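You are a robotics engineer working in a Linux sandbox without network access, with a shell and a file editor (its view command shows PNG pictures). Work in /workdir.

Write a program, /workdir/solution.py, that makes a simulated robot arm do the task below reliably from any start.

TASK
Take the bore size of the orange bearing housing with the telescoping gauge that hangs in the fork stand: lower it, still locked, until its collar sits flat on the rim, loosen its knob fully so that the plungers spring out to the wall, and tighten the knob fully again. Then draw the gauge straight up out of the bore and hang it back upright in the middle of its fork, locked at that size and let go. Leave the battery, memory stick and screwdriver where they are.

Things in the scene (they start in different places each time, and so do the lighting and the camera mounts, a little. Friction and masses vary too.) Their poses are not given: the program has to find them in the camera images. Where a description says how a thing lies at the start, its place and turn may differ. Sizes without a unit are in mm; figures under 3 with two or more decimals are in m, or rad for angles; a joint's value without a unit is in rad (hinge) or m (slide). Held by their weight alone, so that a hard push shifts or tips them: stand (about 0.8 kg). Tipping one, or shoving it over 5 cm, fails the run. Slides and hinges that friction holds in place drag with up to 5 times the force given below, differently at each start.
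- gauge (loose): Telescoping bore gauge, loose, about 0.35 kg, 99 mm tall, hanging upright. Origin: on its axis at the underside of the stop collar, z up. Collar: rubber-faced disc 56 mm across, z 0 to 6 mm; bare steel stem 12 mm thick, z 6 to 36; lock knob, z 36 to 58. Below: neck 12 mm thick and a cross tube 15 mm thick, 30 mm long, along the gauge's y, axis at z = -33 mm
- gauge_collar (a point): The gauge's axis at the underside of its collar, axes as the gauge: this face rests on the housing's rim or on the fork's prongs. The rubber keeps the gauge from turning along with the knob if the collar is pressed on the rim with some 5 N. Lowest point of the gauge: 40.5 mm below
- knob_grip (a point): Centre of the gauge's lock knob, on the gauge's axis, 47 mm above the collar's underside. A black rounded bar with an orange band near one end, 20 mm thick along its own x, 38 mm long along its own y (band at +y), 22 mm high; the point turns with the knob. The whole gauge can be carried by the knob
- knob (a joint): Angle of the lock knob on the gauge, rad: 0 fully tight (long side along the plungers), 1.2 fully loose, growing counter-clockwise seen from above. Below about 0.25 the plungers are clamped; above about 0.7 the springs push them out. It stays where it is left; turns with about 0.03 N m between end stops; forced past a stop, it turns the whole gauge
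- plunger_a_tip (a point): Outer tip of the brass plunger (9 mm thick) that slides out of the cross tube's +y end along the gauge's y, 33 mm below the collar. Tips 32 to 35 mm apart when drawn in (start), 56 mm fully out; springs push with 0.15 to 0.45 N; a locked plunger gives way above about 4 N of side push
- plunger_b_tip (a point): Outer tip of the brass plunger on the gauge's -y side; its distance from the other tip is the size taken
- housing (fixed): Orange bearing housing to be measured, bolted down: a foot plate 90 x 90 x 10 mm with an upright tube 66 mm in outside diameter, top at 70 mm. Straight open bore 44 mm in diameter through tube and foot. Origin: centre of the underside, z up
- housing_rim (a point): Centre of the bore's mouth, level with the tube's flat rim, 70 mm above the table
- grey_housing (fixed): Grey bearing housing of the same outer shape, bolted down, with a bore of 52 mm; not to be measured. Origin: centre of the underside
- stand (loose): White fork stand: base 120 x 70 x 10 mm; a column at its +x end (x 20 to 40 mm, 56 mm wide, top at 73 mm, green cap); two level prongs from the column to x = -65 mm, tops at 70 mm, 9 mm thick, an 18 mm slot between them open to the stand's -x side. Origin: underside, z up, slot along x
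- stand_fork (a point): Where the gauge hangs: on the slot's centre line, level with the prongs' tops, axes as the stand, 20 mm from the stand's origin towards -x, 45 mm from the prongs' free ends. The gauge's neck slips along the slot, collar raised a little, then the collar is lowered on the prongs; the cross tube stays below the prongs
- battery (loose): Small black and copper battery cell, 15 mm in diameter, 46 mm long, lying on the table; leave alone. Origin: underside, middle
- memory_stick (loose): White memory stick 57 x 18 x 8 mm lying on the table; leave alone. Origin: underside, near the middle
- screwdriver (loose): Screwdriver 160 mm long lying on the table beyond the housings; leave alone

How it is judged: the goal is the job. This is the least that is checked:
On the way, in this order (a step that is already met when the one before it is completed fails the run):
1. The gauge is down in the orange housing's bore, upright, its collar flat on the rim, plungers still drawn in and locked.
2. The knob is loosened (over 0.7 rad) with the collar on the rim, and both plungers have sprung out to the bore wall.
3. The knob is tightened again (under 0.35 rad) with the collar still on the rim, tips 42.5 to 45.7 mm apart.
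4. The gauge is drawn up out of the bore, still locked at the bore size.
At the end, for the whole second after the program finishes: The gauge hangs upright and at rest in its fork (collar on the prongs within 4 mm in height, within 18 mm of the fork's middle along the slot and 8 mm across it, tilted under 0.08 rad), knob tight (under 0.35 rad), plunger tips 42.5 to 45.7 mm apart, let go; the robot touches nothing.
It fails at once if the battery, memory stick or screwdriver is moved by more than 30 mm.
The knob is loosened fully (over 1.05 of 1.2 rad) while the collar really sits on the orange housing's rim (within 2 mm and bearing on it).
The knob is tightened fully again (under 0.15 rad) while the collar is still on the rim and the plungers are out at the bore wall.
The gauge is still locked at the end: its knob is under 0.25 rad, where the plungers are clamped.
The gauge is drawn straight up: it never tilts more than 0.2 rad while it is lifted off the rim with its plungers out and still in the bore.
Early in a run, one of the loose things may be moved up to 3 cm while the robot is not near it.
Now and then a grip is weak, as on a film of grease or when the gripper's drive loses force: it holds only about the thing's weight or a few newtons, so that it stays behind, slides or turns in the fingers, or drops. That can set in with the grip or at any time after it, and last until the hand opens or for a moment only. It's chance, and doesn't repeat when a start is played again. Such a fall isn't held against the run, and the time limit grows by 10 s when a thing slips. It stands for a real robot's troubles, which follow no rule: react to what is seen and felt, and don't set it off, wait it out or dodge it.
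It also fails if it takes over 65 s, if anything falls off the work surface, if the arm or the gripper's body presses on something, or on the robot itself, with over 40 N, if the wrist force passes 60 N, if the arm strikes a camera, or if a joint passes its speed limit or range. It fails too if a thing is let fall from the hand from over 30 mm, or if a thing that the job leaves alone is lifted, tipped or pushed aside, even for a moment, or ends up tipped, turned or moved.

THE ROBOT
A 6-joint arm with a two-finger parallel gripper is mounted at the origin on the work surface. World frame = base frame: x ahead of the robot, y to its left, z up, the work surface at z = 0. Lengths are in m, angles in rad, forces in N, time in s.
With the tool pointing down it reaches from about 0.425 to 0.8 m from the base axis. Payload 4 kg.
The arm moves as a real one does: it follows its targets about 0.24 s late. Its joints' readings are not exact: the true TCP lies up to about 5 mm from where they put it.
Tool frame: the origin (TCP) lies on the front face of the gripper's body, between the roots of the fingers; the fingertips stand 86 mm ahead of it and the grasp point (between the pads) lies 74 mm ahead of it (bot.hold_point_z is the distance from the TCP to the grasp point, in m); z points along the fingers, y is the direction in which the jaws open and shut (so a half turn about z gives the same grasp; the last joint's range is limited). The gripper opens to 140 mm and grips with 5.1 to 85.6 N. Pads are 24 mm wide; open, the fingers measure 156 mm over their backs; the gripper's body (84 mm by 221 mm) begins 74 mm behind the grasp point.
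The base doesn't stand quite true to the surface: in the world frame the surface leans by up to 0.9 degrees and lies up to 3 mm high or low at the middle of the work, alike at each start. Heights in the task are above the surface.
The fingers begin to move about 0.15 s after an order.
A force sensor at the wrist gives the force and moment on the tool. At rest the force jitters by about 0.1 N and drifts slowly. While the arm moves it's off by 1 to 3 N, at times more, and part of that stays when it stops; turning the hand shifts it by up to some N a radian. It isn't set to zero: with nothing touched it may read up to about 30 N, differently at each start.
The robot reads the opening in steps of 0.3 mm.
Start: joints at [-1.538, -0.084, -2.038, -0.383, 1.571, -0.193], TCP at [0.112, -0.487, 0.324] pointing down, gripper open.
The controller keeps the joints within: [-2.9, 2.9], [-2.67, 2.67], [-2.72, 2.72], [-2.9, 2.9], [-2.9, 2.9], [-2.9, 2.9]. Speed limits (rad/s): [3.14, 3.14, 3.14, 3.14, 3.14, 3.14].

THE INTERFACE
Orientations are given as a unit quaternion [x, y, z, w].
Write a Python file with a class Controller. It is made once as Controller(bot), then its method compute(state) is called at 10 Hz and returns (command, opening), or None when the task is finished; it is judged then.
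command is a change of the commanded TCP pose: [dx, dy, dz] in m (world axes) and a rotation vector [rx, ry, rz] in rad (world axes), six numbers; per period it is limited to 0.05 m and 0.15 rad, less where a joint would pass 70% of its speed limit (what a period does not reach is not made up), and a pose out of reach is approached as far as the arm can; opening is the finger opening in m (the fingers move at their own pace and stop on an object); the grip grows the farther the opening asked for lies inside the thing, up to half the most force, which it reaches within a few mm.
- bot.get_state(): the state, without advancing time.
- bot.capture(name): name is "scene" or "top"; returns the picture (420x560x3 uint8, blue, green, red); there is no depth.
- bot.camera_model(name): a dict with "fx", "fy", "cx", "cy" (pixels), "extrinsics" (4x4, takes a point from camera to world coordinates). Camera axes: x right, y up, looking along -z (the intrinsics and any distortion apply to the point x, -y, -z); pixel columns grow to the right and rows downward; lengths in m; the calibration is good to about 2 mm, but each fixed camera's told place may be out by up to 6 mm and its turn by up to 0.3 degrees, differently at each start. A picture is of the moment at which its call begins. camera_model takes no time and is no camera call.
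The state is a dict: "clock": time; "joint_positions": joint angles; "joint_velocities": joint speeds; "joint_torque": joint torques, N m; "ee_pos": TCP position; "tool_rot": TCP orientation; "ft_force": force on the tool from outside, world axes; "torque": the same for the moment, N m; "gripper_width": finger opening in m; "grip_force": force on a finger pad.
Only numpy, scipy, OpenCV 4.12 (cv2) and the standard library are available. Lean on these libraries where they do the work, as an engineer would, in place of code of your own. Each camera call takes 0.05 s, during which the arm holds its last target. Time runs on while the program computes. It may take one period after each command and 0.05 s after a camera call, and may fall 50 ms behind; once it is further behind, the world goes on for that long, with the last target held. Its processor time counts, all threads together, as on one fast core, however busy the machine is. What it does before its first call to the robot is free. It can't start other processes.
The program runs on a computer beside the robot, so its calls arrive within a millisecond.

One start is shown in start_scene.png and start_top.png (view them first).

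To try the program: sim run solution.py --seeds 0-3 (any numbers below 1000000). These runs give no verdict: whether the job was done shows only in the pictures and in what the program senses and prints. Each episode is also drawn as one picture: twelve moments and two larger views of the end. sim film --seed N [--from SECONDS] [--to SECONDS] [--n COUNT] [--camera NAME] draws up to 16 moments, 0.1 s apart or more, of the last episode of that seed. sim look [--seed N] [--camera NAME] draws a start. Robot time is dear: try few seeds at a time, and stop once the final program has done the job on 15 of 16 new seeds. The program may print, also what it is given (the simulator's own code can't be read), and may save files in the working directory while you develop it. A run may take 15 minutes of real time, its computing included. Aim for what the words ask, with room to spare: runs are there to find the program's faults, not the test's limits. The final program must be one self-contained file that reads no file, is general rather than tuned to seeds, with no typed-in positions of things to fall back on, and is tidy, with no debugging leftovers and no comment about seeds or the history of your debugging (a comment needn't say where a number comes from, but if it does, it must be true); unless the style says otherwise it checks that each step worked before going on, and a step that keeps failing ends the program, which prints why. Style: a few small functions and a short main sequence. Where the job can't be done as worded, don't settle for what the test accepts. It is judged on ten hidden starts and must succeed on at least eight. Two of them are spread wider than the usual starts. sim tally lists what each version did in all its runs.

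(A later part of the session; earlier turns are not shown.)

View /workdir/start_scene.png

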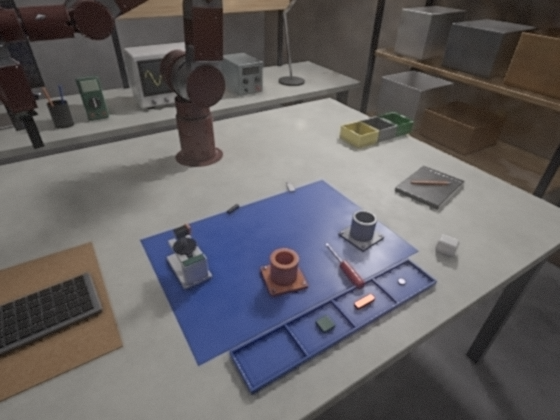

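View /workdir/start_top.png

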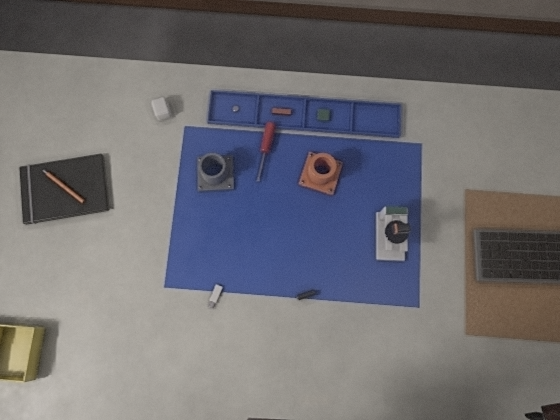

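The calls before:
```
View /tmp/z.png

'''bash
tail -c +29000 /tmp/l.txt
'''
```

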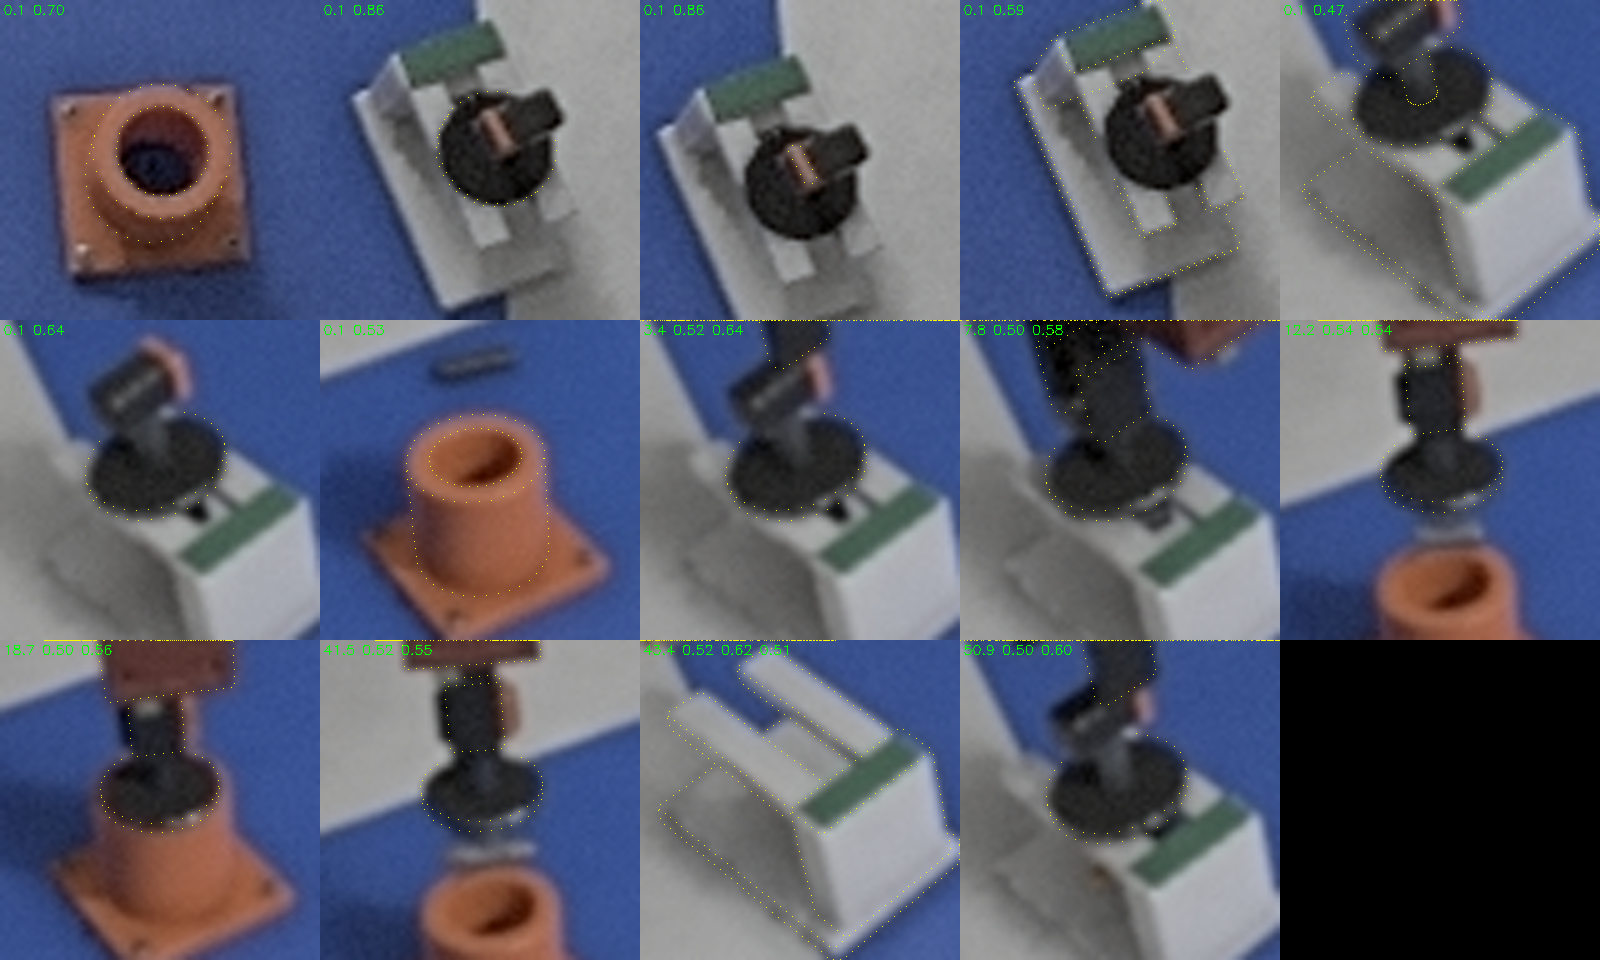

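```text
.3   7.8  -60 | 19.9 42
30.68 turn1comply       562.9 -113.6   68.3   28.9 |  1.76 -0.55  1.56 -183.46 |   0.1   0.6   7.3  -64 | 19.9 42
30.78 turn1comply       562.9 -113.6   68.2  108.9 |  1.87 -0.41  1.63 -185.94 |  -0.5   0.3   7.6  -72 | 19.9 42
30.88 turn1comply       562.9 -113.6   68.2  188.9 |  1.97 -0.34  1.71 -187.02 |   0.4   0.8   7.4  -82 | 19.9 42
30.98 turn1comply       562.9 -113.6   68.1  268.9 |  2.06 -0.26  1.77 -187.43 |   0.9   0.6   7.1  -89 | 19.9 42
31.08 turn1comply       562.9 -113.6   68.0  348.9 |  2.13 -0.20  1.84 -187.58 |   1.3   1.2   7.1  -90 | 19.9 42
31.18 turn1comply       563.0 -113.6   68.0  428.9 |  2.19 -0.15  1.92 -187.64 |   1.1   1.7   7.5  -98 | 19.9 42
31.28 turn1comply       563.0 -113.6   67.9  508.9 |  2.28 -0.13  1.99 -187.59 |   1.4   1.5   7.9 -102 | 19.9 42
31.38 turn1comply       563.0 -113.6   67.8  588.9 |  2.36 -0.11  2.06 -187.55 |   0.9   1.7   8.5 -108 | 19.9 42
31.48 turn1comply       563.0 -113.5   67.8  668.9 |  2.45 -0.07  2.12 -187.51 |   1.5   1.9   8.0 -115 | 19.9 42
31.58 turn1comply       563.0 -113.5   67.7  748.9 |  2.52 -0.03  2.18 -187.43 |   1.2   1.9   8.3 -114 | 19.9 42
31.68 turn1comply       563.0 -113.5   67.7  778.9 |  2.60  0.06  2.24 -138.12 |   1.4   2.1   7.8 -115 | 19.9 42
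31.78 turn1comply       563.0 -113.5   67.6  808.9 |  2.64  0.11  2.29 -103.41 |   1.4   2.1   8.9 -122 | 19.9 42
31.88 turn1comply       563.0 -113.5   67.6  838.9 |  2.62  0.26  2.28 -85.64 |  -0.1   3.1  10.1 -163 | 19.9 42
31.98 turn1comply       563.0 -113.4   67.5  868.9 |  2.51  0.22  2.27 -77.56 |  -2.8   3.9  12.4 -257 | 19.9 42
32.08 turn1comply       563.0 -113.4   67.5  898.9 |  2.54  0.12  2.28 -73.89 |  -2.4   3.4  11.6 -243 | 19.9 42
32.18 turn1comply       563.0 -113.4   67.5  928.9 |  2.56 -0.00  2.30 -72.40 |  -2.4   3.2  12.0 -254 | 19.9 42
32.28 turn1comply       563.0 -113.3   67.5  958.9 |  2.60 -0.09  2.33 -71.74 |  -1.8   3.0  11.3 -234 | 19.9 42
32.38 turn1comply       562.9 -113.3   67.4  988.9 |  2.61 -0.19  2.35 -71.58 |  -2.2   3.2  12.0 -255 | 19.9 42
32.48 turn1comply       562.9 -113.3   67.4  988.9 |  2.64 -0.24  2.37 -41.94 |  -2.1   3.1  11.6 -252 | 19.9 42
32.58 turn1comply       562.9 -113.2   67.4  988.9 |  2.65 -0.28  2.39 -21.17 |  -1.8   2.5  11.6 -256 | 19.9 42
32.68 turn1comply       562.9 -113.2   67.4  988.9 |  2.66 -0.31  2.42 -10.40 |  -1.5   2.3  11.1 -248 | 19.9 42
32.78 turn1comply       562.9 -113.2   67.3  988.9 |  2.67 -0.35  2.45 -5.43 |  -2.0   2.4  11.9 -257 | 19.9 42
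32.88 turn-1comply      562.8 -113.2   67.3  908.9 |  2.70 -0.37  2.47 76.20 |  -2.1   2.7  12.3 -229 | 19.9 42
32.98 turn-1comply      562.8 -113.1   67.3  828.9 |  2.71 -0.42  2.49 134.02 |  -1.8   2.6  12.1  -33 | 19.9 42
33.08 turn-1comply      562.8 -113.1   67.3  748.9 |  2.68 -0.51  2.50 163.11 |  -2.1   1.6  11.8  -37 | 19.9 42
33.18 turn-1comply      562.8 -113.1   67.3  668.9 |  2.64 -0.62  2.52 176.63 |  -2.6   2.2  13.0  -33 | 19.9 42
33.28 turn-1comply      562.8 -113.1   67.3  588.9 |  2.58 -0.75  2.52 182.60 |  -3.2   2.2  14.3  -27 | 19.9 42
33.38 turn-1comply      562.7 -113.1   67.3  508.9 |  2.52 -0.87  2.50 185.16 |  -5.4   1.5  14.3  -21 | 19.9 42
33.48 turn-1comply      562.7 -113.0   67.3  428.9 |  2.49 -0.97  2.49 186.21 |  -6.6   2.3  15.9  -24 | 19.9 42
33.58 turn-1comply      562.6 -113.0   67.3  348.9 |  2.45 -1.08  2.46 186.67 |  -8.7   2.9  18.0   -9 | 19.9 42
33.68 turn-1comply      562.5 -113.0   67.3  268.9 |  2.44 -1.19  2.41 186.86 |  -9.6   3.4  20.1    2 | 19.9 42
33.78 turn-1comply      562.4 -113.0   67.4  188.9 |  2.42 -1.28  2.33 186.96 | -11.0   3.3  21.3   -4 | 19.9 42
33.88 turn-1comply      562.3 -112.9   67.5  108.9 |  2.42 -1.37  2.25 187.01 | -12.7   2.9  23.1   15 | 19.9 42
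33.98 turn-1comply      562.2 -112.9   67.5   28.9 |  2.42 -1.42  2.17 186.98 | -11.9   2.2  21.8   23 | 19.9 42
34.08 turn-1comply      562.1 -112.9   67.6  -51.1 |  2.40 -1.46  2.10 186.95 | -11.7   2.3  21.0   26 | 19.9 42
34.18 turn-1comply      562.0 -112.8   67.7 -131.1 |  2.37 -1.49  2.04 186.92 | -11.2   1.6  20.1   34 | 19.9 42
34.28 turn-1comply      561.8 -112.8   67.8 -161.1 |  2.35 -1.50  1.99 137.65 | -10.6   1.2  19.7   40 | 19.9 42
34.38 turn-1comply      561.7 -112.8   67.8 -191.1 |  2.34 -1.50  1.94 103.00 |  -9.5   0.6  18.3   42 | 19.9 42
34.48 turn-1comply      561.6 -112.8   67.8 -221.1 |  2.35 -1.49  1.91 85.03 |  -7.9   0.5  17.3   37 | 19.9 42
34.58 turn-1comply      561.6 -112.8   67.9 -251.1 |  2.35 -1.48  1.88 76.65 |  -6.8  -0.1  16.5   40 | 19.9 42
34.68 turn-1comply      561.5 -112.8   67.9 -281.1 |  2.36 -1.46  1.86 72.93 |  -5.5  -0.6  15.2   39 | 19.9 42
34.78 turn-1comply      561.4 -112.8   67.9 -311.1 |  2.40 -1.41  1.86 72.35 |  -4.0  -1.3  13.4  202 | 19.9 42
34.88 turn-1comply      561.4 -112.8   67.9 -341.1 |  2.43 -1.37  1.88 71.45 |  -2.7  -1.6  12.3  177 | 19.9 42
34.98 turn-1comply      561.4 -112.8   67.9 -371.1 |  2.40 -1.34  1.90 71.17 |  -2.9  -1.4  13.0  173 | 19.9 42
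35.08 turn-1comply      561.3 -112.9   67.9 -401.1 |  2.38 -1.31  1.90 71.14 |  -3.1  -1.3  13.0  176 | 19.9 42
35.18 turn-1comply      561.3 -112.9   67.9 -431.1 |  2.36 -1.28  1.91 71.17 |  -3.8  -1.2  13.3  189 | 19.9 42
35.28 turn-1comply      561.3 -112.9   67.9 -431.1 |  2.36 -1.25  1.92 41.69 |  -4.1  -1.0  13.5  201 | 19.9 42
35.38 turn-1comply      561.2 -112.9   67.9 -431.1 |  2.37 -1.23  1.92 20.95 |  -4.1  -0.7  13.6  200 | 19.9 42
35.48 turn-1comply      561.2 -112.9   67.9 -431.1 |  2.39 -1.21  1.92 10.19 |  -4.1  -1.0  13.9  189 | 19.9 42
35.58 turn-1comply      561.2 -112.9   67.9 -431.1 |  2.41 -1.20  1.93  5.14 |  -4.0  -1.1  13.4  192 | 19.9 42
35.68 easebear/comply   561.1 -112.9   68.0 -431.1 |  2.44 -1.19  1.83  2.88 |  -3.6  -1.2  13.3  170 | 19.9 42
35.78 easebear/comply   561.1 -112.9   68.1 -431.1 |  2.46 -1.17  1.73  1.81 |  -2.9  -1.4  12.7  153 | 19.9 42
35.88 easebear/comply   561.0 -112.9   68.2 -431.1 |  2.46 -1.13  1.65  1.27 |  -2.2  -1.3  11.8  116 | 19.9 42
35.98 easebear/comply   561.0 -113.0   68.3 -431.1 |  2.45 -1.11  1.58  0.93 |  -1.8  -1.3  11.0   95 | 19.9 42
36.08 easebear/comply   561.0 -113.0   68.3 -431.1 |  2.43 -1.08  1.52  0.75 |  -1.1  -1.5  10.1   79 | 19.9 42
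36.18 easebear/comply   561.0 -113.0   68.4 -431.1 |  2.41 -1.05  1.47  0.66 |  -0.9  -1.4   9.7   60 | 19.9 42
36.28 easebear/comply   561.0 -113.0   68.5 -431.1 |  2.39 -1.03  1.42  0.60 |  -0.5  -1.5   8.8   58 | 19.9 42
36.38 easebear/comply   561.0 -113.0   68.5 -431.1 |  2.27 -0.98  1.41  0.32 |   1.4  -2.1   8.8   17 | 19.9 42
36.48 easebear/comply   561.0 -113.0   68.6 -431.1 |  2.09 -0.92  1.42  0.07 |   3.3  -2.9   8.3  -11 | 19.9 42
36.58 easebear/comply   561.0 -113.1   68.6 -431.1 |  1.89 -0.85  1.40 -0.09 |   4.4  -3.5   8.5  -20 | 19.9 42
36.68 easebear/comply   561.1 -113.1   68.7 -431.1 |  1.78 -0.79  1.36 -0.12 |   4.4  -3.5   8.3  -13 | 19.9 42
36.78 easebear/comply   561.1 -113.1   68.7 -431.1 |  1.70 -0.75  1.31 -0.14 |   4.5  -3.5   8.3  -29 | 19.9 42
36.88 easebear/comply   561.2 -113.2   68.8 -431.1 |  1.62 -0.70  1.25 -0.15 |   4.4  -3.5   8.4  -27 | 19.9 42
36.98 easebear/comply   561.2 -113.2   68.9 -431.1 |  1.56 -0.66  1.19 -0.17 |   4.7  -3.5   8.4  -23 | 19.9 42
37.08 easebear/comply   561.3 -113.2   68.9 -431.1 |  1.49 -0.62  1.14 -0.21 |   4.6  -3.5   8.6  -25 | 19.9 42
37.18 easebear/comply   561.3 -113.3   69.0 -431.1 |  1.40 -0.57  1.07 -0.21 |   4.6  -3.4   8.7  -14 | 19.9 42
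37.28 easebear/comply   561.3 -113.3   69.0 -431.1 |  1.34 -0.53  1.02 -0.23 |   4.8  -3.5   8.7  -16 | 19.9 42
37.38 easebear/comply   561.4 -113.3   69.1 -431.1 |  1.29 -0.50  0.96 -0.25 |   5.0  -3.4   8.5  -27 | 19.9 42
37.48 easebear/comply   561.4 -113.4   69.1 -431.1 |  1.23 -0.46  0.90 -0.26 |   5.0  -3.5   8.4  -15 | 19.9 42
37.58 easebear/comply   561.5 -113.4   69.2 -431.1 |  1.18 -0.43  0.85 -0.28 |   4.9  -3.4   8.4  -18 | 19.9 42
37.68 easebear/comply   561.5 -113.4   69.2 -431.1 |  1.13 -0.39  0.79 -0.30 |   4.8  -3.3   8.2  -20 | 19.9 42
37.78 easebear/comply   561.6 -113.5   69.3 -431.1 |  1.08 -0.36  0.74 -0.31 |   4.8  -3.3   8.2  -17 | 19.9 42
37.88 easebear/comply   561.6 -113.5   69.3 -431.1 |  1.03 -0.33  0.69 -0.32 |   4.8  -3.3   8.0  -17 | 19.9 42
37.98 easebear/comply   561.7 -113.5   69.4 -431.1 |  0.98 -0.30  0.63 -0.33 |   4.6  -3.2   7.9  -18 | 19.9 42
38.08 easebear/comply   561.7 -113.6   69.4 -431.1 |  0.94 -0.27  0.58 -0.34 |   4.6  -3.1   7.8  -15 | 19.9 42
38.18 drawmove          561.7 -113.6   69.6 -431.1 |  0.90 -0.24  0.37 -0.34 |   4.3  -3.0   8.0  -10 | 19.9 42
38.28 drawmove          561.7 -113.6   70.2 -431.1 |  0.88 -0.24 -0.18 -0.35 |   4.5  -3.1   7.7  -13 | 19.9 42
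38.38 drawmove          561.7 -113.6   71.1 -431.1 |  0.66 -0.14 -1.10 -0.34 |   4.1  -3.0   7.3  -12 | 19.9 42
38.48 drawmove          561.7 -113.6   72.4 -431.1 |  0.14  0.10 -2.39 -0.32 |   3.6  -2.8   6.4   -5 | 19.9 42
38.58 drawmove          561.7 -113.6   73.9 -431.1 | -0.70  0.53 -4.00 -0.26 |   2.6  -2.2   4.3   -7 | 19.9 42
38.68 drawmove          561.7 -113.6   75.8 -431.1 | -1.82  0.98 -5.87 -0.04 |   1.0  -1.4   1.3  -21 | 19.9 42
38.78 drawmove          561.7 -113.6   77.9 -431.1 | -2.60  1.37 -7.40  0.31 |  -0.2  -1.0  -0.8    1 | 19.9 42
38.88 drawmove          561.7 -113.6   80.2 -431.1 | -1.62  1.05 -6.94  0.40 |  -0.5  -1.0  -0.7    0 | 19.9 42
38.98 drawmove          561.7 -113.6   82.7 -431.1 | -0.57  0.68 -6.25  0.46 |  -0.4  -0.8   0.1   11 | 19.9 42
39.08 drawmove          561.7 -113.6   85.4 -431.1 | -0.40  0.61 -6.43  0.48 |  -0.6  -0.7  -0.3   -1 | 19.9 42
39.18 drawmove          561.7 -113.6   88.1 -431.1 | -0.20  0.53 -6.51  0.50 |  -0.4  -0.6   0.1   10 | 19.9 42
39.28 drawmove          561.7 -113.6   90.8 -431.1 | -0.03  0.46 -6.50  0.50 |  -0.9  -0.8  -0.2   -0 | 19.9 42
39.38 drawmove          561.7 -113.6   93.5 -431.1 |  0.05  0.42 -6.47  0.50 |  -0.7  -0.6  -0.3    4 | 19.9 42
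39.48 drawmove          561.7 -113.6   96.1 -431.1 |  0.10  0.39 -6.36  0.50 |  -0.7  -0.6  -0.2   -3 | 19.9 42
39.58 drawmove          561.7 -113.6   98.6 -431.1 |  0.14  0.37 -6.15  0.50 |  -0.4  -1.0  -0.3    5 | 19.9 42
39.68 drawmove          561.7 -113.6  101.0 -431.1 |  0.16  0.36 -5.85  0.50 |  -0.5  -0.8  -0.1    2 | 19.9 42
39.78 drawmove          561.7 -113.6  103.1 -431.1 |  0.17  0.35 -5.45  0.50 |  -0.6  -0.8  -0.2    1 | 19.9 42
39.88 drawmove          561.7 -113.6  105.0 -431.1 |  0.18  0.35 -4.96  0.50 |  -0.9  -1.3  -0.3    1 | 19.9 42
39.98 drawmove          561.7 -113.6  106.5 -431.1 |  0.18  0.34 -4.38  0.50 |  -0.7  -1.2  -0.3   -5 | 19.9 42
```

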